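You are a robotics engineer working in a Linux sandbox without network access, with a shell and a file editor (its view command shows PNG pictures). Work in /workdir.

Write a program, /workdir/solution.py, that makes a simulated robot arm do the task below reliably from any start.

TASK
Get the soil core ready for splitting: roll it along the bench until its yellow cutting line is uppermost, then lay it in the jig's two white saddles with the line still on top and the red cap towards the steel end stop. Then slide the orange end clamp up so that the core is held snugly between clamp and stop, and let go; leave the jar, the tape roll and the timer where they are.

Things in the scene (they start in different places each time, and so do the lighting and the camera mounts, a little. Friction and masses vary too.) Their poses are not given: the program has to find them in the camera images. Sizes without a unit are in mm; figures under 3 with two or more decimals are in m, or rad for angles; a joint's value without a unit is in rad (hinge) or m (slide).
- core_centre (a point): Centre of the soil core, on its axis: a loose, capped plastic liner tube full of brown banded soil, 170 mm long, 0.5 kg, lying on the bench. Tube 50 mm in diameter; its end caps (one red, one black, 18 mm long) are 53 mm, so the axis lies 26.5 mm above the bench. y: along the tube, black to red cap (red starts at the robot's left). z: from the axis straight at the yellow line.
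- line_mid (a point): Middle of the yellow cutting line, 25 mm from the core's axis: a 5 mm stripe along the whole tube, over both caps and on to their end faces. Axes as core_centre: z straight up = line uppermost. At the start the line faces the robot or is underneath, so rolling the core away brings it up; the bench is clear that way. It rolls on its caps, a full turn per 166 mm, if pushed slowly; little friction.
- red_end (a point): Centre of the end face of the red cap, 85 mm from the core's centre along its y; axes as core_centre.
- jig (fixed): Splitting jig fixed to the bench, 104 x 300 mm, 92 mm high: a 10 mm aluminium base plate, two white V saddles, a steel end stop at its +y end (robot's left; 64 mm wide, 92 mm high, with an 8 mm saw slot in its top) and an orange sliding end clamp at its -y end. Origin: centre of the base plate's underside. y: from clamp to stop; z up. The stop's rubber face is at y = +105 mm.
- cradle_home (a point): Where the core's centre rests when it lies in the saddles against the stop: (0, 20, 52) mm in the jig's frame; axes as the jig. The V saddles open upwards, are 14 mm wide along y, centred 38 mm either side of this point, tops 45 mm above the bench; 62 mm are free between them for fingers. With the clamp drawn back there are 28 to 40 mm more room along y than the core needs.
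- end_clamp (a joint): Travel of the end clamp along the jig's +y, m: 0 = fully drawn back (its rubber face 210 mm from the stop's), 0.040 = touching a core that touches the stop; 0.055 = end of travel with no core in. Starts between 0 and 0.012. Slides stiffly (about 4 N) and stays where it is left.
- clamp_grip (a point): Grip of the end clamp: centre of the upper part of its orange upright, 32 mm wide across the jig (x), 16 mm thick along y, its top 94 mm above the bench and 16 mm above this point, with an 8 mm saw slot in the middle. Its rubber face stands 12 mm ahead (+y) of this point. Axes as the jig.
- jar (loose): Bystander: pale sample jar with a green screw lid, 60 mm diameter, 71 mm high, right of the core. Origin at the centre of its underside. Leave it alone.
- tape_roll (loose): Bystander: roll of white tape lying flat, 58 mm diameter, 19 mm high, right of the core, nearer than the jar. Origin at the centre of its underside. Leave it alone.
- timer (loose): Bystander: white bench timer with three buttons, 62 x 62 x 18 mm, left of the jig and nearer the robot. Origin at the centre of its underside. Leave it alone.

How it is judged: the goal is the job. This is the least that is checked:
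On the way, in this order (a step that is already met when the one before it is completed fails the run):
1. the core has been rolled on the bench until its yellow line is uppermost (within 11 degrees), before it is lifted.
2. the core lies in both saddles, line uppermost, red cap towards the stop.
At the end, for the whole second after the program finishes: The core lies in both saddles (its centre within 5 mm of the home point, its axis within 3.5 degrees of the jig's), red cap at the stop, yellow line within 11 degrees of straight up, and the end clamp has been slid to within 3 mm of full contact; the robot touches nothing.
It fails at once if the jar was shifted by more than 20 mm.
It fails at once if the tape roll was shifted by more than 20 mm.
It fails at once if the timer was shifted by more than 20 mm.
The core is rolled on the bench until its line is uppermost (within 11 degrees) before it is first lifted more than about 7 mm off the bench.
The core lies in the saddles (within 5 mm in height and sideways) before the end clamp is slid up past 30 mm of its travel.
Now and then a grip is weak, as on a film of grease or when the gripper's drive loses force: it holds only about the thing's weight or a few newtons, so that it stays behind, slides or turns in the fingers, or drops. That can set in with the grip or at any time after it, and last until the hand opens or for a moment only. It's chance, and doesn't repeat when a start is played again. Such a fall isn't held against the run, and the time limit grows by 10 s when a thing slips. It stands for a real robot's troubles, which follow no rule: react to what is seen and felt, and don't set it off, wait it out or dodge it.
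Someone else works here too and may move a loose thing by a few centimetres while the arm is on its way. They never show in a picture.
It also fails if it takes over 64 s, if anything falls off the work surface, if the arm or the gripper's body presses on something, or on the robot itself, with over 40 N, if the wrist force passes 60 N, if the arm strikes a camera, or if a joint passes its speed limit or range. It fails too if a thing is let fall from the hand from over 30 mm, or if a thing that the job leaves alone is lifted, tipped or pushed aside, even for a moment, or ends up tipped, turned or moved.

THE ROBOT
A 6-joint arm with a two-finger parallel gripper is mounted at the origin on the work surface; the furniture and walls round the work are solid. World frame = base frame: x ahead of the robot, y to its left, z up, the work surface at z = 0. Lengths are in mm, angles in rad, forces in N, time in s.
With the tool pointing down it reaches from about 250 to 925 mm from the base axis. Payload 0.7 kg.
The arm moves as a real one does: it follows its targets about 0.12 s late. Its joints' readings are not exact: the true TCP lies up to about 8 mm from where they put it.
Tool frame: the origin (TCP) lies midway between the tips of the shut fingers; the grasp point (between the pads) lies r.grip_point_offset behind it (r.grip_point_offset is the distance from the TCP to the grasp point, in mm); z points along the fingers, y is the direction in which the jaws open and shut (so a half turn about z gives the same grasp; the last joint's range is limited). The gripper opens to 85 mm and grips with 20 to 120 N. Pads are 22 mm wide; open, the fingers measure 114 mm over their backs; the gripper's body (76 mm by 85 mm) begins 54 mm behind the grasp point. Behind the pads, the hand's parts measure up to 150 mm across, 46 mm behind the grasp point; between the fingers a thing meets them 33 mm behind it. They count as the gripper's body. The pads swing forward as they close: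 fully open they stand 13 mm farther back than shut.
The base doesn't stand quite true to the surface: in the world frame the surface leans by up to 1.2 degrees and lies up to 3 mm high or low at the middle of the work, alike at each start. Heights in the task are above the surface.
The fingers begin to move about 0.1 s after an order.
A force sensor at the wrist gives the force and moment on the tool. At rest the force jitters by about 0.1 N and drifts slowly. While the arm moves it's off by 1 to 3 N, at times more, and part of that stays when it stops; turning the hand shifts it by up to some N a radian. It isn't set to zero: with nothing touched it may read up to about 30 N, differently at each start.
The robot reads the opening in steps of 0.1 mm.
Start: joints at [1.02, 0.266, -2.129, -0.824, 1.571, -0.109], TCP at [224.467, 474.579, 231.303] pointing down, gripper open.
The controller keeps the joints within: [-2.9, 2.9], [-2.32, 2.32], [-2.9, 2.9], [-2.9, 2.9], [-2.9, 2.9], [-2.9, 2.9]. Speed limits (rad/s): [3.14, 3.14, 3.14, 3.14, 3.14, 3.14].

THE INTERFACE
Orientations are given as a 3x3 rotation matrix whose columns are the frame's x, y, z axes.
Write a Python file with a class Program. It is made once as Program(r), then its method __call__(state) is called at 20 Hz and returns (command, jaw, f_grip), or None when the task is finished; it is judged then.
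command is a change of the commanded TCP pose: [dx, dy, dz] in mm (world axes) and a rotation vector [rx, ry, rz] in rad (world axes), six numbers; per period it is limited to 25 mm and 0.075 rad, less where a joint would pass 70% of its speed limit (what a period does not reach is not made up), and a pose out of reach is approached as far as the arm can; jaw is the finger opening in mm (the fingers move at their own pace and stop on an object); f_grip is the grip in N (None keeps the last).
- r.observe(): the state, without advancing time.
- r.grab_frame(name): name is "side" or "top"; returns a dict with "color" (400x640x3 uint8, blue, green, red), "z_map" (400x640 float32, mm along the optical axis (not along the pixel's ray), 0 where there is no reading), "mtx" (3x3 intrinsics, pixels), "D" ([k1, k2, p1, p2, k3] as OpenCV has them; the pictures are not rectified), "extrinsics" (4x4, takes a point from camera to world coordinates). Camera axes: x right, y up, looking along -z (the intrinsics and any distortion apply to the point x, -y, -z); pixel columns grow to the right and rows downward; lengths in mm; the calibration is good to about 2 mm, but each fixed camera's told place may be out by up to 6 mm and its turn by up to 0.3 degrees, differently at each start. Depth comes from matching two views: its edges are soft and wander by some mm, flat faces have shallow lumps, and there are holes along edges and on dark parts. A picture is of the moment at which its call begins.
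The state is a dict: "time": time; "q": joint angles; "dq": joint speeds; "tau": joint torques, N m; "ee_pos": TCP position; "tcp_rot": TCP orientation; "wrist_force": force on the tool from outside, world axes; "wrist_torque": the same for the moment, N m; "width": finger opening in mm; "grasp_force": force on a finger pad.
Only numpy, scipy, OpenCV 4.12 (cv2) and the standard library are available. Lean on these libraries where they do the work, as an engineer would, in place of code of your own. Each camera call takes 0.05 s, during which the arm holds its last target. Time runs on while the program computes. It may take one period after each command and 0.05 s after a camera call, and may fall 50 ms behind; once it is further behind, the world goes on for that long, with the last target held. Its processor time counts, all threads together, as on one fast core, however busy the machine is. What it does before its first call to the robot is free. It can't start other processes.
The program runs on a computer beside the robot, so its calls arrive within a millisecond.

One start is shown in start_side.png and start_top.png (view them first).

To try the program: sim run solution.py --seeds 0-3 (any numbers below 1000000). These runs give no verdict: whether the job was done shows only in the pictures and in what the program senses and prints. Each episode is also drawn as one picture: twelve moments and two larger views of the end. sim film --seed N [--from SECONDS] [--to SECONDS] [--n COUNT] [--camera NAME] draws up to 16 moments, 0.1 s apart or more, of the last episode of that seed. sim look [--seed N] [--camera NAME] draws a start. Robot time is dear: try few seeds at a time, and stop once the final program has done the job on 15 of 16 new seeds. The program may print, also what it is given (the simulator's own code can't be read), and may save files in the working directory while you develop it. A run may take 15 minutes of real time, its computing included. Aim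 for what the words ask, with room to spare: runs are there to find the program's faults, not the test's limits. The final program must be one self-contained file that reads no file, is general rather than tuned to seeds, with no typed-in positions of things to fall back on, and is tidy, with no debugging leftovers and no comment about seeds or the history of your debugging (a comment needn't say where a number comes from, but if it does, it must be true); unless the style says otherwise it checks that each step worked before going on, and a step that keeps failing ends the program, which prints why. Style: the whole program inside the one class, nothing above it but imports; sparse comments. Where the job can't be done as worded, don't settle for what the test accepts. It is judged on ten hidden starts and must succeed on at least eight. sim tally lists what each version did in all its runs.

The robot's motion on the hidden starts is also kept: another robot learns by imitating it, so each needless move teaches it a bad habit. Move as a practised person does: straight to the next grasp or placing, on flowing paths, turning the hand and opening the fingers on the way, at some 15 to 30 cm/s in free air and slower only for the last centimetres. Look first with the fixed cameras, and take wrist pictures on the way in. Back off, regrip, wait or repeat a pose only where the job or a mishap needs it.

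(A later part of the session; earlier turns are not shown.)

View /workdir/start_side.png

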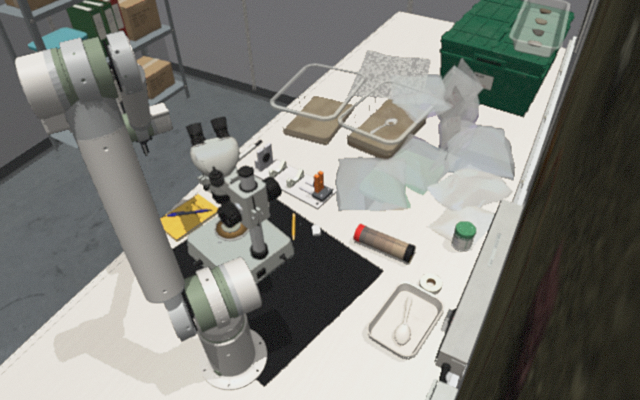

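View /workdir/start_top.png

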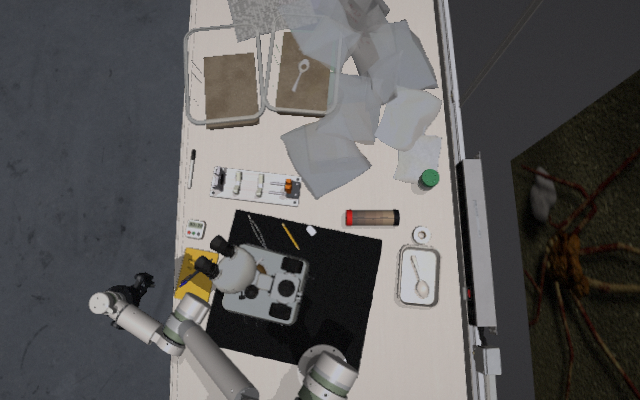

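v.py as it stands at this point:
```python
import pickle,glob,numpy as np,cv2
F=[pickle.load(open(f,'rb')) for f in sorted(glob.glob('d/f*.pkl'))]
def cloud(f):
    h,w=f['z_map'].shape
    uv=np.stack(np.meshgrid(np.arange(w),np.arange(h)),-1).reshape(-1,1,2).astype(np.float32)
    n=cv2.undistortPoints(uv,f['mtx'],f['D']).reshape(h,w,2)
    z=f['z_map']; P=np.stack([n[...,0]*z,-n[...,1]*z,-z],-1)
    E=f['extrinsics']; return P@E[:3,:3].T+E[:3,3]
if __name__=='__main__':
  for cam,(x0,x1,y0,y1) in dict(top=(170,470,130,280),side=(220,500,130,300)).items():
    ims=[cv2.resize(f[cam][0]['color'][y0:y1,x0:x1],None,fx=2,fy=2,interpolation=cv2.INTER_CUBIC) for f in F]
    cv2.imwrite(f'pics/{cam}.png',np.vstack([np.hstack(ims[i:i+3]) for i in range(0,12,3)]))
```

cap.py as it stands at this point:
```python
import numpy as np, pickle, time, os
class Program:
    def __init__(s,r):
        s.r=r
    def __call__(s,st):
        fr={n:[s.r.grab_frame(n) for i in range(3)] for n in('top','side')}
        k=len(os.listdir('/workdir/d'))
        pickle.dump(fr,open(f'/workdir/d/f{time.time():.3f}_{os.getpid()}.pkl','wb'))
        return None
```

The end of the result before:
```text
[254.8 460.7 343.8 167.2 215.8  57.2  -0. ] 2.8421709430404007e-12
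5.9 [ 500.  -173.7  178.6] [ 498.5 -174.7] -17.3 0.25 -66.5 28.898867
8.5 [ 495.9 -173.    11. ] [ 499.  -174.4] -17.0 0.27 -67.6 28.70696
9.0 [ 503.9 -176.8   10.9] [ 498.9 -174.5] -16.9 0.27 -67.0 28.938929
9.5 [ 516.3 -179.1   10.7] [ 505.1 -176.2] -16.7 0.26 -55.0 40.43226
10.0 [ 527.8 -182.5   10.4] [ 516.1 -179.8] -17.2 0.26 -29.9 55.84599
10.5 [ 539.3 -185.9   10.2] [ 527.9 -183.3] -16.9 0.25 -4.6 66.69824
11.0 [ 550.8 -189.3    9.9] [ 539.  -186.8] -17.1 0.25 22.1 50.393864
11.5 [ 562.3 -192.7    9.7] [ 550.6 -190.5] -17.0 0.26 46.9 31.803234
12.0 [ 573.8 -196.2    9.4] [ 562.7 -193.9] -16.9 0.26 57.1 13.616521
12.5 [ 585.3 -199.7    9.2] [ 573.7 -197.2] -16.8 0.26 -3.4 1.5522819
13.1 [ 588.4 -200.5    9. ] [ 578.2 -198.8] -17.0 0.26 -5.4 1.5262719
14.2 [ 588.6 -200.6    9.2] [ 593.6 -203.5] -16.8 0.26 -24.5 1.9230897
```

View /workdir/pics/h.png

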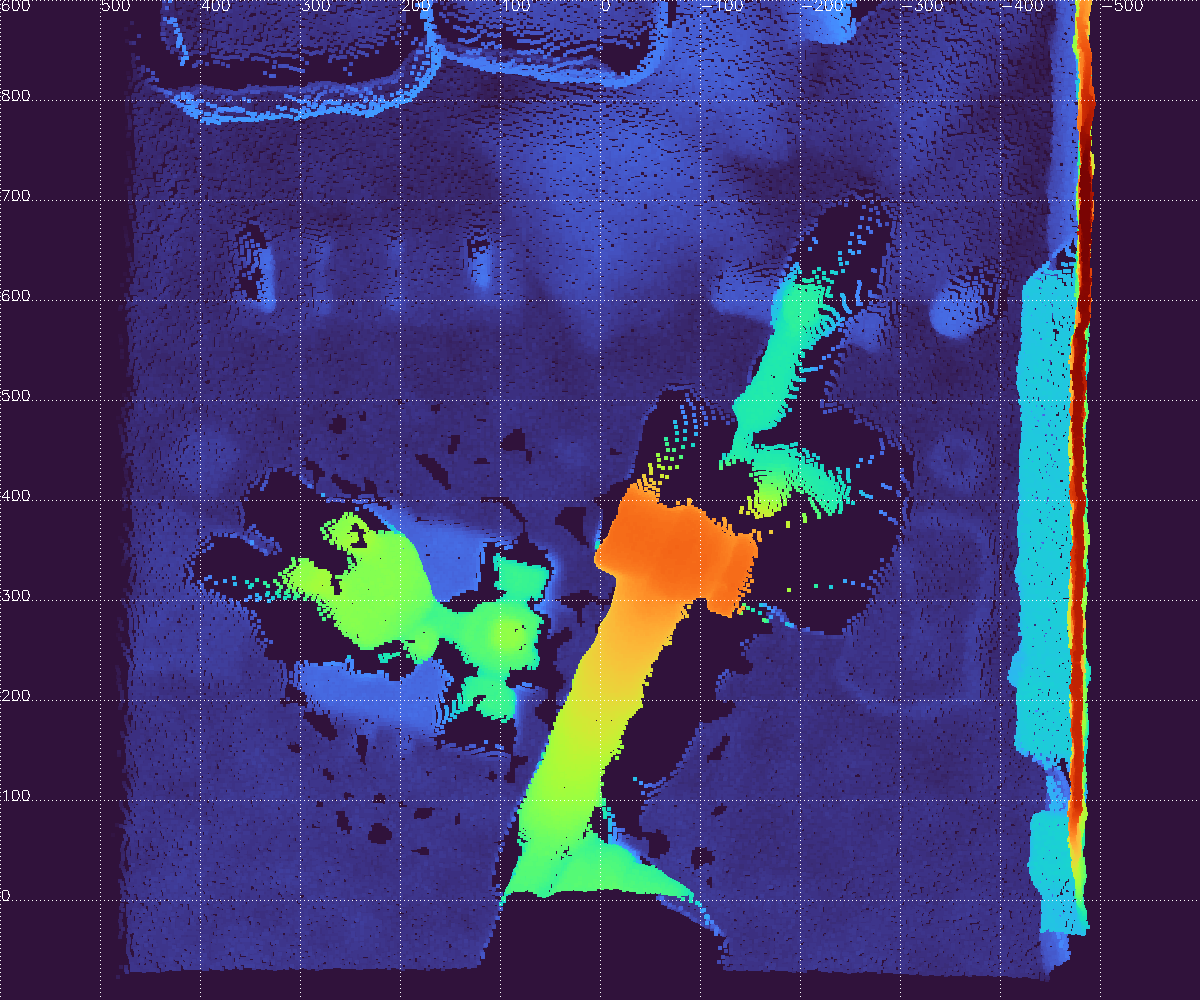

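```bash
cd /workdir; cat > kin2.py <<'E'
from v import *
log,fr,bench=pickle.load(open(sorted(glob.glob('d/e*.pkl'))[0],'rb'))
def armf(q,P):
    a=q[1];b=a-q[2]; w1=np.array([460.7*np.sin(a)+343.8*np.sin(b),0,254.8+460.7*np.cos(a)+343.8*np.cos(b)])
    c,s=np.cos(q[0]),np.sin(q[0]); return np.c_[P[:,0]*c+P[:,1]*s,-P[:,0]*s+P[:,1]*c,P[:,2]]-w1
def clean(f):
    z=f['z_map']; g=cv2.dilate(z,np.ones((3,3)))-cv2.erode(z,np.ones((3,3))); return cloud(f)[(z>0)&(g<40)]
A=[];M=[]
for t,f in fr:
    l=min(log,key=lambda l:abs(l['time']-t)); P=clean(f); a=armf(l['q'],P); A.append(a[(abs(a-[50,0,0])<200).all(1)&(P[:,2]>100)&(P[:,1]<0)])
    M.append(P[(P[:,0]>130)&(P[:,0]<470)&(P[:,1]>70)&(P[:,1]<420)&(P[:,2]>100)&(P[:,2]<400)])
A=np.vstack(A);M=np.vstack(M); np.save('d/M.npy',M)
B=[]
for f in F:
  for cam in('top','side'):
    P=clean(f[cam][0]); a=armf(log[0]['q'],P); B.append(a[(abs(a-[50,0,0])<200).all(1)&(P[:,2]>395)])
B=np.vstack(B)
def pl(P,i,j,k,c=(0,0,0)):
    im=np.zeros((600,600,3),np.uint8); P=P-c; P=P[np.argsort(P[:,k])]; P=P[(abs(P)<199).all(1)]
    col=cv2.applyColorMap(((P[:,k]+200)/400*255).astype(np.uint8)[:,None],cv2.COLORMAP_TURBO)[:,0]
    im[(300-P[:,j]*1.5).astype(int),(300+P[:,i]*1.5).astype(int)]=col
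    im[::75,::3]=160; im[::3,::75]=160; im[300]=255; im[:,300]=255; return im
cv2.imwrite('pics/h.png',np.vstack([np.hstack([pl(X,0,1,2,c),pl(X,0,2,1,c),pl(X,1,2,0,c)]) for X,c in((A,(0,0,0)),(B,(0,0,0)),(M,(300,200,300)))]))
E
python3 kin2.py
```

View /workdir/pics/h.png

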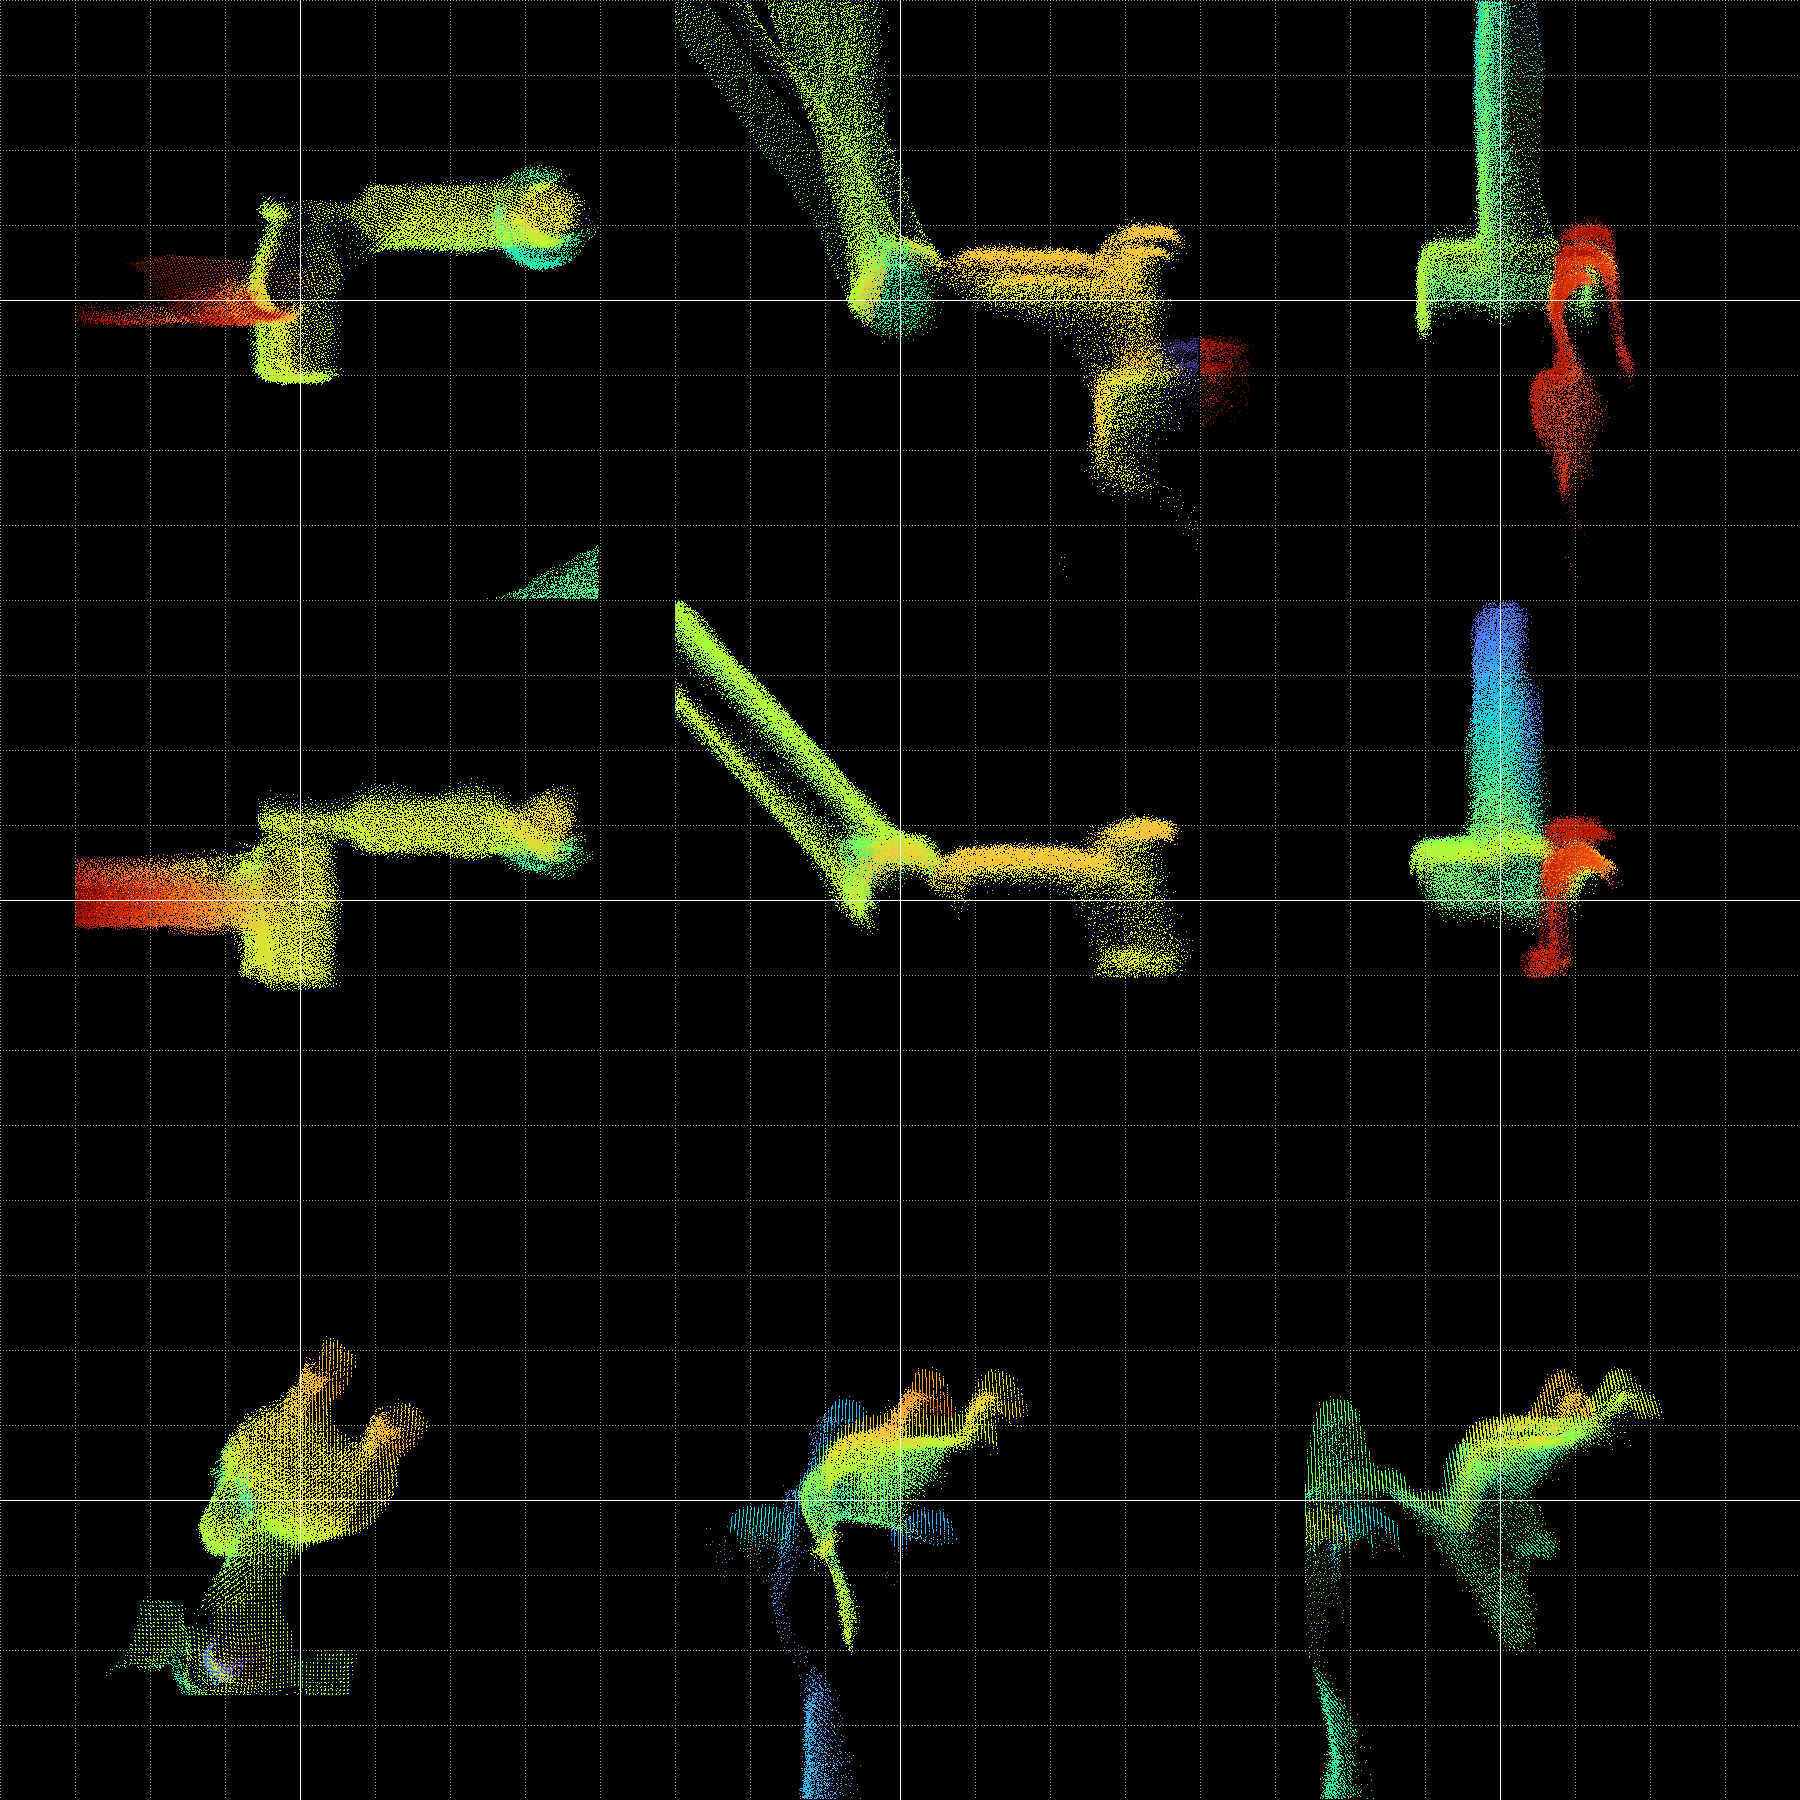

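```bash
cd /workdir; cat > clr.py <<'E'
import numpy as np
from scipy.spatial import cKDTree
T=cKDTree(np.load('/workdir/d/M.npy'))
def clear(p):
    x,y,z=p; rr=np.hypot(x,y); q1=np.arctan2(y,x)-np.arcsin(57.2/rr); r=np.sqrt(rr**2-57.2**2)
    w=np.array([r-167.2,z+215.8]); s=np.array([0,254.8]); d=np.linalg.norm(w-s)
    a=np.arctan2(*(w-s)[::-1])+np.arccos((460.7**2+d*d-343.8**2)/(2*460.7*d)); e=s+460.7*np.array([np.cos(a),np.sin(a)])
    W=lambda v,l:np.array([v[0]*np.cos(q1)-l*np.sin(q1),v[0]*np.sin(q1)+l*np.cos(q1),v[1]])
    caps=[(W(s,70),W(e,70),48),(W(e,0),W(w,0),30),(W(w,-45),W(w,55),36),(W(w,57),W([r,w[1]],57),30),(W([r,w[1]],57),W([r,z+100],57),45),(W([r,z+70],57),W([r,z+50],57),75)]
    return [int(T.query(np.linspace(A,B,25))[0].min()-R) for A,B,R in caps]
if __name__=='__main__':
    for xy in((580,245),(575,260),(592,255),(627,250)):
        for z in(35,70,100,130,160,200): print(xy,z,clear((*xy,z)))
    from scipy.interpolate import CubicSpline,BPoly
    S=[224,474,231]
    for ctl in ([S,[420,520,300],[640,300,300],[490,-150,300],[490,-150,90]],[S,[450,520,330],[620,300,260],[490,-150,260],[490,-150,90]]):
        b=BPoly(np.array(ctl,float)[:,None],[0,1]); P=b(np.linspace(0,1,21)); print(np.linalg.norm(np.diff(P,axis=0),axis=1).sum())
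        for p in P: print(p.round(),clear(p))
E
python3 clr.py
```

```text
(580, 245) 35 [70, 48, 63, 68, 176, 238]
(580, 245) 70 [81, 51, 38, 43, 162, 214]
(580, 245) 100 [89, 55, 25, 29, 154, 193]
(580, 245) 130 [96, 61, 23, 28, 150, 174]
(580, 245) 160 [103, 70, 26, 31, 150, 157]
(580, 245) 200 [111, 89, 36, 41, 150, 138]
(575, 260) 35 [72, 38, 60, 65, 172, 236]
(575, 260) 70 [83, 42, 33, 39, 157, 210]
(575, 260) 100 [91, 46, 19, 24, 149, 189]
(575, 260) 130 [98, 53, 18, 23, 145, 169]
(575, 260) 160 [105, 62, 16, 20, 145, 152]
(575, 260) 200 [112, 80, 27, 32, 145, 133]
(592, 255) 35 [69, 49, 70, 75, 187, 247]
(592, 255) 70 [79, 53, 46, 52, 173, 222]
(592, 255) 100 [87, 57, 35, 40, 165, 201]
(592, 255) 130 [95, 64, 32, 37, 162, 183]
(592, 255) 160 [102, 75, 30, 35, 162, 167]
(592, 255) 200 [109, 90, 40, 44, 162, 149]
(627, 250) 35 [60, 67, 94, 100, 219, 271]
(627, 250) 70 [72, 72, 76, 82, 207, 248]
(627, 250) 100 [81, 78, 68, 73, 200, 229]
(627, 250) 130 [88, 86, 60, 65, 197, 212]
(627, 250) 160 [94, 97, 60, 64, 197, 197]
(627, 250) 200 [102, 110, 67, 72, 197, 181]
893.1272930023257
[224. 474. 231.] [179, 105, 70, 147, 144, 122]
[263. 479. 244.] [175, 94, 58, 135, 133, 108]
[302. 477. 255.] [170, 82, 53, 122, 123, 95]
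[340. 467. 264.] [166, 74, 56, 107, 114, 85]
[375. 449. 271.] [161, 71, 63, 95, 106, 76]
[408. 425. 277.] [157, 74, 68, 85, 101, 70]
[437. 395. 282.] [152, 83, 73, 81, 98, 65]
[462. 359. 285.] [147, 85, 76, 82, 86, 53]
[483. 318. 286.] [143, 94, 80, 84, 76, 43]
[500. 273. 285.] [138, 110, 83, 85, 74, 41]
[512. 225. 283.] [133, 130, 93, 95, 86, 54]
[520. 175. 278.] [128, 131, 109, 111, 109, 78]
[524. 124. 271.] [122, 129, 113, 119, 136, 105]
[525.  74. 261.] [115, 130, 107, 112, 160, 117]
[522.  25. 249.] [109, 135, 104, 110, 160, 121]
[517. -21. 233.] [102, 144, 106, 111, 167, 132]
[511. -63. 214.] [95, 154, 111, 116, 180, 148]
[504. -98. 190.] [88, 164, 120, 124, 196, 166]
[ 497. -126.  162.] [81, 171, 128, 132, 211, 184]
[ 492. -144.  129.] [75, 176, 125, 129, 222, 202]
[ 490. -150.   90.] [67, 176, 121, 125, 226, 218]
881.2307694817862
[224. 474. 231.] [179, 105, 70, 147, 144, 122]
[268. 479. 248.] [174, 95, 59, 136, 132, 105]
[310. 477. 261.] [170, 83, 57, 122, 122, 94]
[349. 467. 271.] [165, 77, 62, 108, 116, 86]
[385. 449. 277.] [160, 75, 68, 96, 110, 79]
[416. 425. 280.] [155, 77, 71, 86, 106, 75]
[444. 395. 280.] [151, 81, 71, 80, 103, 70]
[468. 359. 279.] [146, 79, 71, 76, 89, 57]
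[487. 318. 276.] [141, 85, 70, 75, 77, 46]
[501. 273. 271.] [137, 98, 69, 72, 74, 44]
[512. 225. 265.] [131, 118, 78, 80, 84, 56]
[519. 175. 257.] [126, 114, 95, 96, 107, 80]
[522. 124. 248.] [120, 110, 93, 99, 133, 104]
[522.  74. 237.] [113, 112, 86, 92, 150, 111]
[519.  25. 224.] [106, 120, 85, 91, 151, 117]
[515. -21. 209.] [99, 132, 91, 96, 160, 129]
[509. -63. 192.] [92, 146, 102, 106, 176, 146]
[502. -98. 172.] [85, 159, 114, 119, 194, 166]
[ 496. -126.  149.] [79, 169, 121, 126, 211, 186]
[ 492. -144.  122.] [74, 175, 122, 127, 222, 204]
[ 490. -150.   90.] [67, 176, 121, 125, 226, 218]
```

```bash
cd /workdir; cat > solution.py <<'E'
import cv2
import numpy as np
from scipy.interpolate import BPoly
from scipy.optimize import least_squares
from scipy.spatial.transform import Rotation


class Program:
    """Rolls a soil core line-up between the open fingers, lays it in the jig and slides the clamp up.

    Things are located as (x, y, yaw, height above the bench) as the top camera has them;
    self.offset takes such a place to the arm's coordinates and is refined by touch.
    """

    TUBE, CAP, HALF, SEAT, HOME = 25.0, 26.5, 85.0, 52.0, 20.0
    OPEN, CAGE, GRIP = 85.0, 53.0, 80.0
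    SINK = 18.0       # TCP below the axis of a gripped core
    STOP_GAP = 9.0    # left between red cap and stop when laying the core down
    SPEED, ACCEL = 240.0, 600.0
    TRIES = 4

    class Failed(Exception):
        pass

    def __init__(self, r):
        self.r = r
        self.state = r.observe()
        self.pos, self.rot = self.state['ee_pos'].copy(), self.state['tcp_rot'].copy()
        self.jaw, self.dt = self.OPEN, 0.05
        self.vel = np.zeros(3)
        self.forces = []
        self.bench = {}
        self.task = self.run()

    def __call__(self, state):
        self.dt = np.clip(state['time'] - self.state['time'], 0.05, 0.1)
        self.state = state
        self.forces = self.forces[-5:] + [state['wrist_force']]
        pos, rot = self.pos, self.rot
        try:
            next(self.task)
        except StopIteration:
            return None
        except self.Failed as why:
            print('Stopped:', why)
            return None
        self.vel = (self.pos - pos) / self.dt
        return np.r_[self.pos - pos, Rotation.from_matrix(self.rot @ rot.T).as_rotvec()], self.jaw, self.GRIP

    # The job

    def run(self):
        self.survey()
        yield from self.straddle(first=True)
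        yield from self.roll_and_grip()
        yield from self.carry()
        yield from self.lay_down()
        yield from self.close_clamp()

    def survey(self):
        top, side = self.look('top'), self.look('side')
        self.bench = {f['name']: self.fit_bench(f) for f in (top, side)}
        self.core, other = self.find_core(top), self.find_core(side)
        self.jig = self.find_jig(top)
        if self.core is None or self.jig is None:
            raise self.Failed('cannot find the core and the jig')
        self.clamp = self.clamp_travel(top)
        self.offset = np.zeros(3)
        if other is not None and np.linalg.norm(other[:2] - self.core[:2]) < 30:
            self.offset[:2] = (other[:2] - self.core[:2]) / 2
        plane = (self.bench['top'] + self.bench['side']) / 2
        middle = plane @ np.r_[(self.core[:2] + self.jig[:2]) / 2, 1]
        plane[2] += np.clip(middle, -3, 3) - middle
        self.bench['arm'] = plane
        print('core',self.core,'side',other,'jig',self.jig,'clamp',self.clamp,'mid',middle)

    def straddle(self, first):
        """Bring the open fingers down either side of the core, watching it on the way."""
        self.jaw = self.OPEN
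        grasp, rot = self.hand_pose(self.core, (0, 3, -self.SINK))
        up = -rot[:, 2]
        via = [self.pos + (200, 50, 80), np.array([650., 300., 300.]), grasp + 290 * up]
        looks = [330, 150, 85]
        while True:
            moved = False
            for left in self.glide(via + [grasp], rot, slow=(12, 40)):
                if left > 100:
                    zero = self.force()
                elif (self.state['wrist_force'] - zero) @ up > 8:
                    raise self.Failed('touch')
                if looks and left < looks[0]:
                    looks.pop(0)
                    seen = self.find_core(self.look('top'))
                    if seen is not None and self.apart(seen, self.core) > 3:
                        print('moved',seen,left)
                        self.core, moved = seen, True
                        break
                yield
            if not moved:
                return
            grasp, rot = self.hand_pose(self.core, (0, 3, -self.SINK))
            via = [self.pos + 0.1 * self.vel, grasp + up * max(70, (self.pos - grasp) @ up)]

    def roll_and_grip(self):
        """Roll the core with one pad while the other closes in to keep it from running on."""
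        ahead = self.axes('arm', self.core)[1][0]
        for _ in range(self.TRIES):
            speed, tick = 0.0, 0
            while True:
                if tick % 3 == 0:
                    last = self.core
                    frame = self.look('top')
                    self.core, q = self.fit_core(frame, last)
                    line = self.line_angle(frame, self.core)
                    slack = max(frame['width'] / 2 - self.TUBE, 0)
                    at = (self.place(self.core) - frame['tcp']) @ ahead
                    rolled = (self.core[:2] - last[:2]) @ ahead[:2]
                    felt = -np.sign(rolled) * slack if tick and abs(rolled) > 1.2 else np.clip(at, -slack, slack)
                    self.offset[:2] += (felt - at) * ahead[:2]
                    goal = self.place(self.core) @ ahead + (45 if line is None else -line * self.CAP)
                    print(f"{self.state['time']:.2f} line {line and np.degrees(line)} q {q:.2f} at {at:.1f} felt {felt:.1f} rolled {rolled:.1f} left {goal-self.pos@ahead:.1f}")
                left = goal - self.pos @ ahead
                if abs(left) < 0.6 and self.jaw <= self.CAGE:
                    break
                limit = 25 if self.jaw > self.CAGE else 42
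                speed += np.clip(np.clip(3.5 * left, -limit, limit) - speed, -10, 10)
                self.pos = self.pos + ahead * speed * self.dt
                self.jaw = max(self.CAGE, self.jaw - 36 * self.dt)
                tick += 1
                yield
            for self.jaw in (52, 51, 50, 0, 0, 0, 0):
                yield
            frame = self.look('top')
            self.core, _ = self.fit_core(frame, self.core)
            self.line = self.line_angle(frame, self.core)
            print('grip',self.state['time'],np.degrees(self.line),self.state['width'],self.state['grasp_force'],self.offset,self.place(self.core)-frame['tcp'])
            if self.line is not None and abs(self.line) < 0.08 and self.holding():
                self.offset[:2] -= ((self.place(self.core) - frame['tcp']) @ ahead) * ahead[:2]
                self.held = self.state['tcp_rot'].T @ (self.place(self.core) - frame['tcp'])
                return
            self.jaw = self.CAGE
            yield from self.wait(5)
        raise self.Failed('cannot grip the core with its line uppermost')

    def holding(self):
        return 44 < self.state['width'] < 53 and self.state['grasp_force'] > 0.3 * self.GRIP

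    def carry(self):
        target = self.in_jig(0, self.HOME - self.STOP_GAP, self.SEAT)
        _, rot = self.hand_pose(target, (0, 0, 0))
        up = -rot[:, 2]
        rot = Rotation.from_rotvec(-self.line * self.axes('arm', target)[2][0]).as_matrix() @ rot
        self.seat = self.place(target) - rot @ self.held
        hover = self.seat + 55 * up
        via = [self.pos + 130 * up, self.pos + 150 * up + 0.2*(hover-self.pos), hover + 70 * up, hover + 50 * up]
        for left in self.glide(via + [hover], rot, end=40):
            if not self.holding():
                print('lost',self.state['time'],self.state['width'],self.state['grasp_force'])
                if self.state['width']<40: raise self.Failed('drop')
            yield

    def lay_down(self):
        _, ex, ey, up = (a.ravel() for a in self.axes('arm', self.jig))
        looks = [50, 28]
        while looks:
            for left in self.glide([self.seat + 7 * up], self.rot, speed=70, end=15):
                if looks and left < looks[0]:
                    looks.pop(0)
                    frame = self.look('top'); self.look('side')
                    guess = self.in_jig(0, self.HOME - self.STOP_GAP, self.SEAT + (frame['tcp'] - self.seat) @ up)
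                    guess[:2] += (frame['tcp'] - self.seat)[:2]
                    seen, q = self.fit_core(frame, guess)
                    print('hover',seen-guess,q,self.line_angle(frame,seen))
                    self.seat[:2] -= seen[:2] - guess[:2]
                    break
                yield
        for left in self.glide([self.seat + 7 * up], self.rot, speed=70, end=12):
            yield
        zero = self.force()
        for tick in range(80):
            push = self.state['wrist_force'] - zero
            print('down',(self.state['ee_pos']-self.seat).round(2),(push@ex).round(1),(push@ey).round(1),(push@up).round(1))
            if push @ up > 4:
                break
            self.pos = self.pos - up * 10 * self.dt
            yield
        self.pos = self.state['ee_pos'].copy()
        for tick in range(5):
            yield
            push = self.state['wrist_force'] - zero
            print('rest',(self.state['ee_pos']-self.seat).round(2),(push@ex).round(1),(push@ey).round(1),(push@up).round(1))
        for self.jaw in (50, 52, 56, 70, 70, 70):
            yield

    def close_clamp(self):
        _, ex, ey, up = (a.ravel() for a in self.axes('arm', self.jig))
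        back = -117 - 8 - 11
        behind, rot = self.hand_pose(self.in_jig(0, back + self.clamp - 14, 72), (0, 0, 0))
        start = self.pos
        looked = False
        for left in self.glide([start + 110 * up, behind + 75 * up, behind + 75 * up, behind], rot, slow=(15, 60)):
            if (self.state['ee_pos'] - start) @ up > 50:
                self.jaw = 10
            if left < 70 and not looked:
                looked = True
                self.report()
            yield
        zero = self.force()
        end = behind @ ey + 14 - self.clamp + 40
        for tick in range(150):
            push = (zero - self.state['wrist_force']) @ ey
            print('push',round(self.state['ee_pos']@ey-end,2),round(push,1))
            if push > 16:
                break
            self.pos = self.pos + ey * self.dt * np.clip(4*(end - 6 - self.pos @ ey), 10, 45)
            yield
        self.pos = self.state['ee_pos'].copy()
        for left in self.glide([self.pos - 12 * ey, self.pos - 12 * ey + 60 * up], rot):
            yield
        yield from self.wait(3)
        self.report()

    def report(self):
        frame = self.look('top'); self.look('side')
        guess = self.in_jig(0, 15, self.SEAT)
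        seen, q = self.fit_core(frame, guess)
        _, ex, ey, up = (a.ravel() for a in self.axes('arm', self.jig))
        d=(seen-self.jig)
        print('jig',d[:2]@ex[:2],d[:2]@ey[:2],np.degrees(d[2]),q,np.degrees(self.line_angle(frame,seen)),self.clamp_travel(frame))

    # Motion

    def glide(self, points, rot, speed=SPEED, end=0.0, slow=(0, 0)):
        """Move along a Bezier curve, yielding the distance left; slow is (last mm, their speed)."""
        control = np.array([self.pos] + list(points))
        path = BPoly(control[:, None], [0, 1])(np.linspace(0, 1, 200))
        along = np.r_[0, np.cumsum(np.linalg.norm(np.diff(path, axis=0), axis=1))]
        length = max(along[-1], 1e-6)
        start = self.rot
        turn = Rotation.from_matrix(rot @ start.T).as_rotvec()
        speed = min(speed, 0.35 * length / max(np.linalg.norm(turn), 1e-6))
        v, done = min(np.linalg.norm(self.vel), speed), 0.0
        while done < length:
            left = length - done
            v = min(speed, v + self.ACCEL * self.dt, np.sqrt(end ** 2 + self.ACCEL * left))
            if slow[0]:
                v = min(v, np.sqrt(slow[1] ** 2 + self.ACCEL * max(left - slow[0], 0)))
            done = min(length, done + v * self.dt)
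            self.pos = np.array([np.interp(done, along, c) for c in path.T])
            u = min(1.0, done / length / 0.8)
            self.rot = Rotation.from_rotvec(turn * u * u * (3 - 2 * u)).as_matrix() @ start
            yield length - done

    @staticmethod
    def wait(periods):
        yield from range(periods)

    def force(self):
        return np.mean(self.forces, axis=0)

    # Geometry

    def axes(self, name, poses):
        """Origins and axes of things that lie parallel to the bench."""
        a, b, c = self.bench[name]
        x, y, yaw, height = np.atleast_2d(poses).T
        ez = np.array([-a, -b, 1]) / np.linalg.norm([a, b, 1])
        ey = np.c_[-np.sin(yaw), np.cos(yaw), b * np.cos(yaw) - a * np.sin(yaw)]
        ey /= np.linalg.norm(ey, axis=1, keepdims=True)
        return np.c_[x, y, a * x + b * y + c] + height[:, None] * ez, np.cross(ey, ez), ey, ez

    def place(self, pose):
        return self.axes('arm', pose)[0][0] + self.offset

    def hand_pose(self, pose, shift):
        """TCP at a point of the thing's frame, pointing down with the jaws across the thing."""
        _, ex, ey, ez = (a.ravel() for a in self.axes('arm', pose))
        return self.place(pose) + np.c_[ex, ey, ez] @ shift, np.c_[ey, ex, -ez]

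    def in_jig(self, x, y, height):
        c, s = np.cos(self.jig[2]), np.sin(self.jig[2])
        return self.jig + (c * x - s * y, s * x + c * y, 0, height)

    def apart(self, a, b):
        return np.linalg.norm(a[:2] - b[:2]) + self.HALF * abs(np.sin(a[2] - b[2]))

    # Vision

    def look(self, name):
        state = self.r.observe()
        frame = self.r.grab_frame(name)
        return dict(frame, name=name, eye=frame['extrinsics'][:3, 3], img=frame['color'].astype(np.float32),
                    tcp=state['ee_pos'], width=state['width'])

    @staticmethod
    def sample(frame, img, points):
        c = (points - frame['eye']) @ frame['extrinsics'][:3, :3]
        x, y = -c[..., 0] / c[..., 2], c[..., 1] / c[..., 2]
        k1, k2, p1, p2, k3 = frame['D']
        r2 = x * x + y * y
        gain = 1 + r2 * (k1 + r2 * (k2 + r2 * k3))
        K = frame['mtx']
        u = K[0, 0] * (x * gain + 2 * p1 * x * y + p2 * (r2 + 2 * x * x)) + K[0, 2]
        v = K[1, 1] * (y * gain + 2 * p2 * x * y + p1 * (r2 + 2 * y * y)) + K[1, 2]
        return cv2.remap(img, np.float32(u), np.float32(v), cv2.INTER_LINEAR, borderMode=cv2.BORDER_REPLICATE)

    @staticmethod
    def rays(frame, pixels):
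        n = cv2.undistortPoints(np.float32(pixels).reshape(-1, 1, 2), frame['mtx'], frame['D']).reshape(-1, 2)
        return np.c_[n[:, 0], -n[:, 1], -np.ones(len(n))] @ frame['extrinsics'][:3, :3].T

    def cloud(self, frame, mask):
        v, u = np.nonzero(mask & (frame['z_map'] > 0))
        if not len(u):
            return np.zeros((0, 3))
        return frame['eye'] + self.rays(frame, np.c_[u, v]) * frame['z_map'][v, u, None]

    def sparse_cloud(self, frame, step):
        mask = np.zeros(frame['z_map'].shape, bool)
        mask[::step, ::step] = True
        return self.cloud(frame, mask)

    def fit_bench(self, frame):
        p = self.sparse_cloud(frame, 4)
        p = p[(p[:, 0] > 250) & (np.hypot(p[:, 0], p[:, 1]) < 850) & (abs(p[:, 2]) < 30)]
        A = np.c_[p[:, :2], np.ones(len(p))]
        return least_squares(lambda c: A @ c - p[:, 2], np.zeros(3), jac=lambda c: A, loss='cauchy', f_scale=3,
                             x_scale=[0.002, 0.002, 1], ftol=1e-4).x

    def blobs(self, frame, mask, height):
        """Places of the largest colour patches just above the bench, taken to be at the given height."""
        _, labels, stats, centres = cv2.connectedComponentsWithStats(mask.astype(np.uint8))
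        found = []
        for i in np.argsort(-stats[1:, cv2.CC_STAT_AREA])[:12] + 1:
            if stats[i, cv2.CC_STAT_AREA] < 15:
                break
            points = self.cloud(frame, labels == i)
            if len(points) < 5:
                continue
            p = np.median(points, axis=0)
            if p[0] > 200 and np.hypot(*p[:2]) < 900 and 10 < p[2] < 130:
                ray = self.rays(frame, centres[i])[0]
                z = self.bench[frame['name']] @ [p[0], p[1], 1] + height
                found.append((frame['eye'] + ray * (z - frame['eye'][2]) / ray[2])[:2])
        return found

    @staticmethod
    def search(score, pose, steps, levels, n=2):
        """Coarse-to-fine grid search over x, y and yaw."""
        ticks = np.arange(-n, n + 1)
        grid = np.stack(np.meshgrid(*[ticks * s for s in steps], [0]), -1).reshape(-1, 4)
        for level in range(levels):
            poses = pose + grid * 0.45 ** level
            scores = score(poses)
            pose = poses[np.argmax(scores)]
        return pose, scores.max()

    def tube_points(self, frame, poses, along, radius, angle):
        """Points round the core's axis, their angle counted from the direction of the camera."""
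        c, ex, ey, ez = self.axes(frame['name'], poses)
        view = frame['eye'] - c
        facing = np.arctan2((view * ex).sum(1), view @ ez)[:, None]
        a = (facing + angle)[..., None]
        return c[:, None] + along[:, None] * ey[:, None] + radius[:, None] * (np.sin(a) * ex[:, None] + np.cos(a) * ez), facing

    def core_score(self, frame, poses, gap):
        """Mean contrast across the core's outline and the inner rims of its caps."""
        c, _, ey, _ = self.axes(frame['name'], poses[:1])
        red_faces = (frame['eye'] - c[0]) @ ey[0] > 0
        s = np.tile(np.r_[-80:-68:4, -62:63:6.2, 72:81:4], 2)
        arc, one = np.linspace(-1.1, 1.1, 9), np.ones(9)
        along = np.r_[s, 85 * one, -85 * one, 67 * one, -67 * one]
        radius = np.r_[np.where(abs(s) > 67, self.CAP, self.TUBE), np.full(36, 26.0)]
        angle = np.r_[np.repeat([-1.55, 1.55], len(s) // 2), arc + np.pi * red_faces, arc + np.pi * (not red_faces), arc, arc]
        d_along, d_radius = gap * np.r_[0 * s, one, -one, -one, one], gap * np.r_[1 + 0 * s, np.zeros(36)]
        outer, inner = (self.sample(frame, frame['img'], self.tube_points(
            frame, poses, along + k * d_along, radius + k * d_radius, angle)[0]) for k in (1, -1))
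        b, g, r = np.moveaxis(outer - inner, -1, 0)
        return np.maximum(np.c_[b[:, :-18], (g - r)[:, -18:-9], r[:, -9:]], -10).mean(1)

    def fit_core(self, frame, pose):
        pose, _ = self.search(lambda p: self.core_score(frame, p, 5), pose, (4, 4, 0.04), 1)
        return self.search(lambda p: self.core_score(frame, p, 2), pose, (1.6, 1.6, 0.016), 4)

    def find_core(self, frame, height=CAP):
        h, s, v = cv2.split(cv2.cvtColor(frame['color'], cv2.COLOR_BGR2HSV))
        yaw = np.arange(-np.pi, np.pi, 0.05)
        best, best_score = None, 22
        for x, y in self.blobs(frame, ((h < 6) | (h > 172)) & (s > 110) & (v > 50), height + 16)[:2]:
            poses = np.c_[x + 76 * np.sin(yaw), y - 76 * np.cos(yaw), yaw, np.full(len(yaw), height)]
            pose, score = self.fit_core(frame, poses[np.argmax(self.core_score(frame, poses, 7))])
            if score > best_score:
                best, best_score = pose, score
        return best

    def line_angle(self, frame, pose):
        """Angle of the yellow line from straight up towards the core's x, or None if it is out of sight."""
        angles = np.radians(np.arange(-84, 85, 2.0))
        angle, along = (g.ravel() for g in np.meshgrid(angles, np.arange(-64, 65, 2.0)))
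        points, facing = self.tube_points(frame, pose, along, np.full(len(along), self.TUBE + 0.3), angle)
        b, g, r = cv2.split(self.sample(frame, frame['img'], points.reshape(-1, len(angles), 3)))
        yellow = np.minimum(g, r) - b
        yellow -= np.median(yellow, axis=1, keepdims=True)
        profile = np.sort(yellow, axis=0)[len(yellow) // 3:-3].mean(0)
        peak = np.argmax(profile)
        if profile[peak] < 12:
            return None
        weight = np.maximum(profile - 0.4 * profile[peak], 0) * (abs(angles - angles[peak]) < 0.45) * np.cos(angles)
        return facing.item() + np.arcsin(np.average(np.sin(angles), weights=weight))

    def jig_points(self, frame, poses, points):
        c, ex, ey, ez = self.axes(frame['name'], poses)
        return c[:, None] + points[:, :1] * ex[:, None] + points[:, 1:2] * ey[:, None] + points[:, 2:] * ez

    def find_jig(self, frame):
        """Roughly from the orange clamp and the stop's height, then from the plate's dark screws, rails and edge."""
        h, s, v = cv2.split(cv2.cvtColor(frame['color'], cv2.COLOR_BGR2HSV))
        grey = np.log(frame['img'].mean(2) + 20)
        dark = cv2.GaussianBlur(cv2.morphologyEx(grey, cv2.MORPH_BLACKHAT, np.ones((5, 5))), (0, 0), 0.6)
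        groups = [[(x, y, 11) for x in (-40, 40) for y in (-138, 138)],
                  [(x, y, 12) for x in (-16, 16) for y in range(-80, -45, 8)],
                  [(-52, y, 4) for y in range(-140, 141, 14)]]
        marks = np.concatenate(groups)
        weight = np.concatenate([np.full(len(g), w / len(g)) for g, w in zip(groups, (4, 1, 1.5))])

        def score(poses):
            return np.sqrt(self.sample(frame, dark, self.jig_points(frame, poses, marks)) + 0.03) @ weight

        p = self.sparse_cloud(frame, 2)
        height = p[:, 2] - np.c_[p[:, :2], np.ones(len(p))] @ self.bench[frame['name']]
        tall = p[(height > 60) & (height < 105), :2]
        best, best_score = None, 2.8
        for clamp in self.blobs(frame, (h > 6) & (h < 21) & (s > 130) & (v > 60), 68)[:4]:
            d = tall - clamp
            d = d[(abs(np.hypot(*d.T) - 225) < 25) & (d[:, 1] > 170)]
            if len(d) < 4:
                continue
            d = np.median(d, axis=0)
            pose = np.r_[clamp + d - 110 * d / np.linalg.norm(d), np.arctan2(-d[0], d[1]), 0]
            pose, _ = self.search(score, pose, (2, 2, 0.015), 1, n=6)
            pose, value = self.search(score, pose, (1, 1, 0.007), 3)
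            if value > best_score:
                best, best_score = pose, value
        return best

    def clamp_travel(self, frame):
        """From the middle of the orange top of the clamp's upright."""
        y = np.arange(-135, -50, 0.5)
        grid = np.stack(np.meshgrid(np.arange(-14, 15, 2.0), y, [94.0]), -1).reshape(-1, 3)
        b, _, r = cv2.split(self.sample(frame, frame['img'], self.jig_points(frame, self.jig, grid).reshape(len(y), -1, 3)))
        orange = (r - b).mean(1)
        if orange.max() < 60:
            return None
        return y[orange > orange.max() / 2].mean() + 117
E
cat > dbg.sh <<'E'
#!/bin/bash
# usage: dbg.sh seeds
sed 's/^class Program:/class Base:/' solution.py > dbg.py
cat >> dbg.py <<'P'

import pickle, time, os
np.set_printoptions(precision=2, suppress=True)
class Program(Base):
    def __init__(s, r):
        s.log=[]; s.fr=[]; super().__init__(r)
    def look(s,n):
        t=s.r.observe()['time']; f=super().look(n); s.fr.append((t,{k:v for k,v in f.items() if k!='img'})); return f
    def __call__(s,st):
        o=super().__call__(st); s.log.append(dict(st,cmd=s.pos.copy(),jaw=s.jaw))
        if o is None:
            n=f'/workdir/d/r{int(time.time())}_{os.getpid()}.pkl'; print(n)
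            pickle.dump((s.log,s.fr,s.bench,s.jig),open(n,'wb'))
        return o
P
[ -f inject.py ] && cat inject.py >> dbg.py
sim run dbg.py --seeds $1
E
chmod +x dbg.sh; ./dbg.sh 1
```

```text
seed 1: ran (18.69 s, 0.09 s of it while the program computed)
  peaks (forces smoothed over 0.04 s; joint_speed as a share of its limit): {'wrist_N': 35.68, 'joint_speed': 0.28}
  printed:
    core [ 485.88 -129.78    0.13   26.5 ] side [ 487.19 -143.71    0.13   26.5 ] jig [591.98 240.14   0.02   0.  ] clamp -1.25 mid 2.7380671818253326
    4.74 line None q 46.84 at -0.9 felt -0.9 rolled 0.3 left 45.3
    4.94 line None q 46.05 at -0.1 felt -0.1 rolled 0.0 left 41.6
    5.14 line None q 45.25 at -2.8 felt -2.8 rolled 0.0 left 36.6
    5.34 line None q 46.17 at -9.1 felt -9.1 rolled -0.1 left 31.4
    5.54 line None q 45.23 at -2.5 felt -5.8 rolled 12.4 left 35.5
    5.74 line -75.91335712757765 q 46.07 at -1.9 felt -2.2 rolled 9.1 left 28.9
    5.94 line -70.40977936182598 q 45.90 at -5.3 felt -1.5 rolled 3.5 left 25.2
    6.14 line -53.87689022809872 q 44.42 at 0.2 felt -1.5 rolled 10.2 left 17.7
    6.34 line -40.91195602850468 q 44.67 at -2.7 felt -1.5 rolled 7.0 left 11.5
    6.54 line -18.598500727700106 q 43.68 at -0.4 felt -1.5 rolled 9.4 left 3.0
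    6.74 line -7.904783487897537 q 44.36 at -1.4 felt -1.5 rolled 5.1 left 1.2
    6.94 line -6.324446519607586 q 45.14 at -2.4 felt -1.5 rolled 0.4 left 1.1
    grip 7.4417 -2.512440037439972 47.912000000000006 77.05798745155334 [-0.09 -7.06  0.  ] [-0.12 -3.53 17.12]
    hover [ 0.    2.61 -0.    0.  ] 45.97858 -0.01173328670295809
    hover [ 0.   -0.15 -0.    0.  ] 45.989 -0.012914277362549992
    down [-0.19  1.3  11.67] -0.1 -0.3 -0.7
    down [-0.32  1.26  9.22] -0.5 -0.4 -0.3
    down [-0.43  1.22  7.61] -0.3 0.3 -0.5
    down [-0.38  1.25  6.82] -0.5 0.5 -0.0
    down [-0.2   1.3   6.47] -0.5 0.4 0.3
    down [-0.04  1.35  6.23] -0.2 0.4 0.2
    down [0.06 1.38 5.92] -0.1 0.6 0.6
    down [0.12 1.39 5.52] -0.0 0.1 0.3
    down [0.14 1.4  5.05] -0.5 0.0 0.4
    down [0.15 1.4  4.53] -0.5 0.0 0.3
    down [0.1  1.39 3.98] -0.1 0.4 0.0
    down [-0.14  1.32  3.3 ] -0.5 0.5 0.4
    down [-0.29  1.27  2.67] -0.4 0.6 0.1
    down [-0.31  1.26  2.13] -0.2 0.3 0.2
    down [-0.29  1.27  1.63] -0.4 0.5 0.1
    down [-0.27  1.28  1.14] 0.0 0.1 -0.2
    down [-0.25  1.28  0.64] -0.3 -0.2 -0.0
    down [-0.23  1.27  0.15] -0.3 0.5 -0.1
    down [-0.11  1.24 -0.22] -4.0 2.3 4.5
    rest [-0.07  1.34 -0.41] -6.2 2.8 6.8
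    rest [-0.07  1.34 -0.42] -5.8 2.7 6.8
    rest [-0.07  1.34 -0.41] -6.0 2.8 6.7
    rest [-0.07  1.34 -0.42] -5.8 2.8 6.8
    rest [-0.07  1.35 -0.42] -5.9 2.7 6.7
    jig 0.1070577676842265 11.796279801197326 -0.20832745430956753 30.724707 -3.773616804591203 -1.5
    push -54.56 -0.3
    push -54.64 0.4
    push -54.66 -0.6
    push -54.66 -0.4
    push -54.09 0.4
    push -52.38 -0.2
    push -49.99 -0.3
    push -47.27 0.3
    push -44.46 -0.2
    push -41.67 -0.7
    push -39.21 5.1
    push -37.06 4.4
    push -34.78 3.7
    push -32.44 3.4
    push -30.13 3.6
    push -27.87 3.8
    push -25.62 3.7
    push -23.39 4.3
    push -21.15 4.4
    push -18.94 4.5
    push -16.83 3.6
    push -14.98 4.1
    push -13.43 4.1
    push -12.13 3.8
    push -11.09 4.0
    push -10.27 4.2
    push -9.61 4.2
    push -9.06 4.1
    push -8.56 3.9
    push -8.06 3.8
    push -7.58 4.1
    push -7.38 8.9
    push -7.37 9.6
    push -7.33 10.4
    push -7.12 10.5
    push -6.77 10.5
    push -6.35 10.6
    push -5.88 10.5
    push -5.39 10.2
    push -4.9 10.4
    push -4.42 10.8
    push -3.93 10.6
    push -3.44 10.8
    push -2.96 10.9
    push -2.47 10.8
    push -1.98 11.1
    push -1.5 11.0
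    push -1.01 11.0
    push -0.52 10.5
    push -0.03 10.7
    push 0.02 13.9
    push 0.02 15.3
    push 0.04 16.8
    jig 0.23501989720255148 18.750917038699445 -0.18563832562238672 45.921257 -3.9392824418655925 None
    /workdir/d/r1799217886_1323.pkl
seed 1 drawn, picture: /workdir/pics/film_14_1.png
1 run
```

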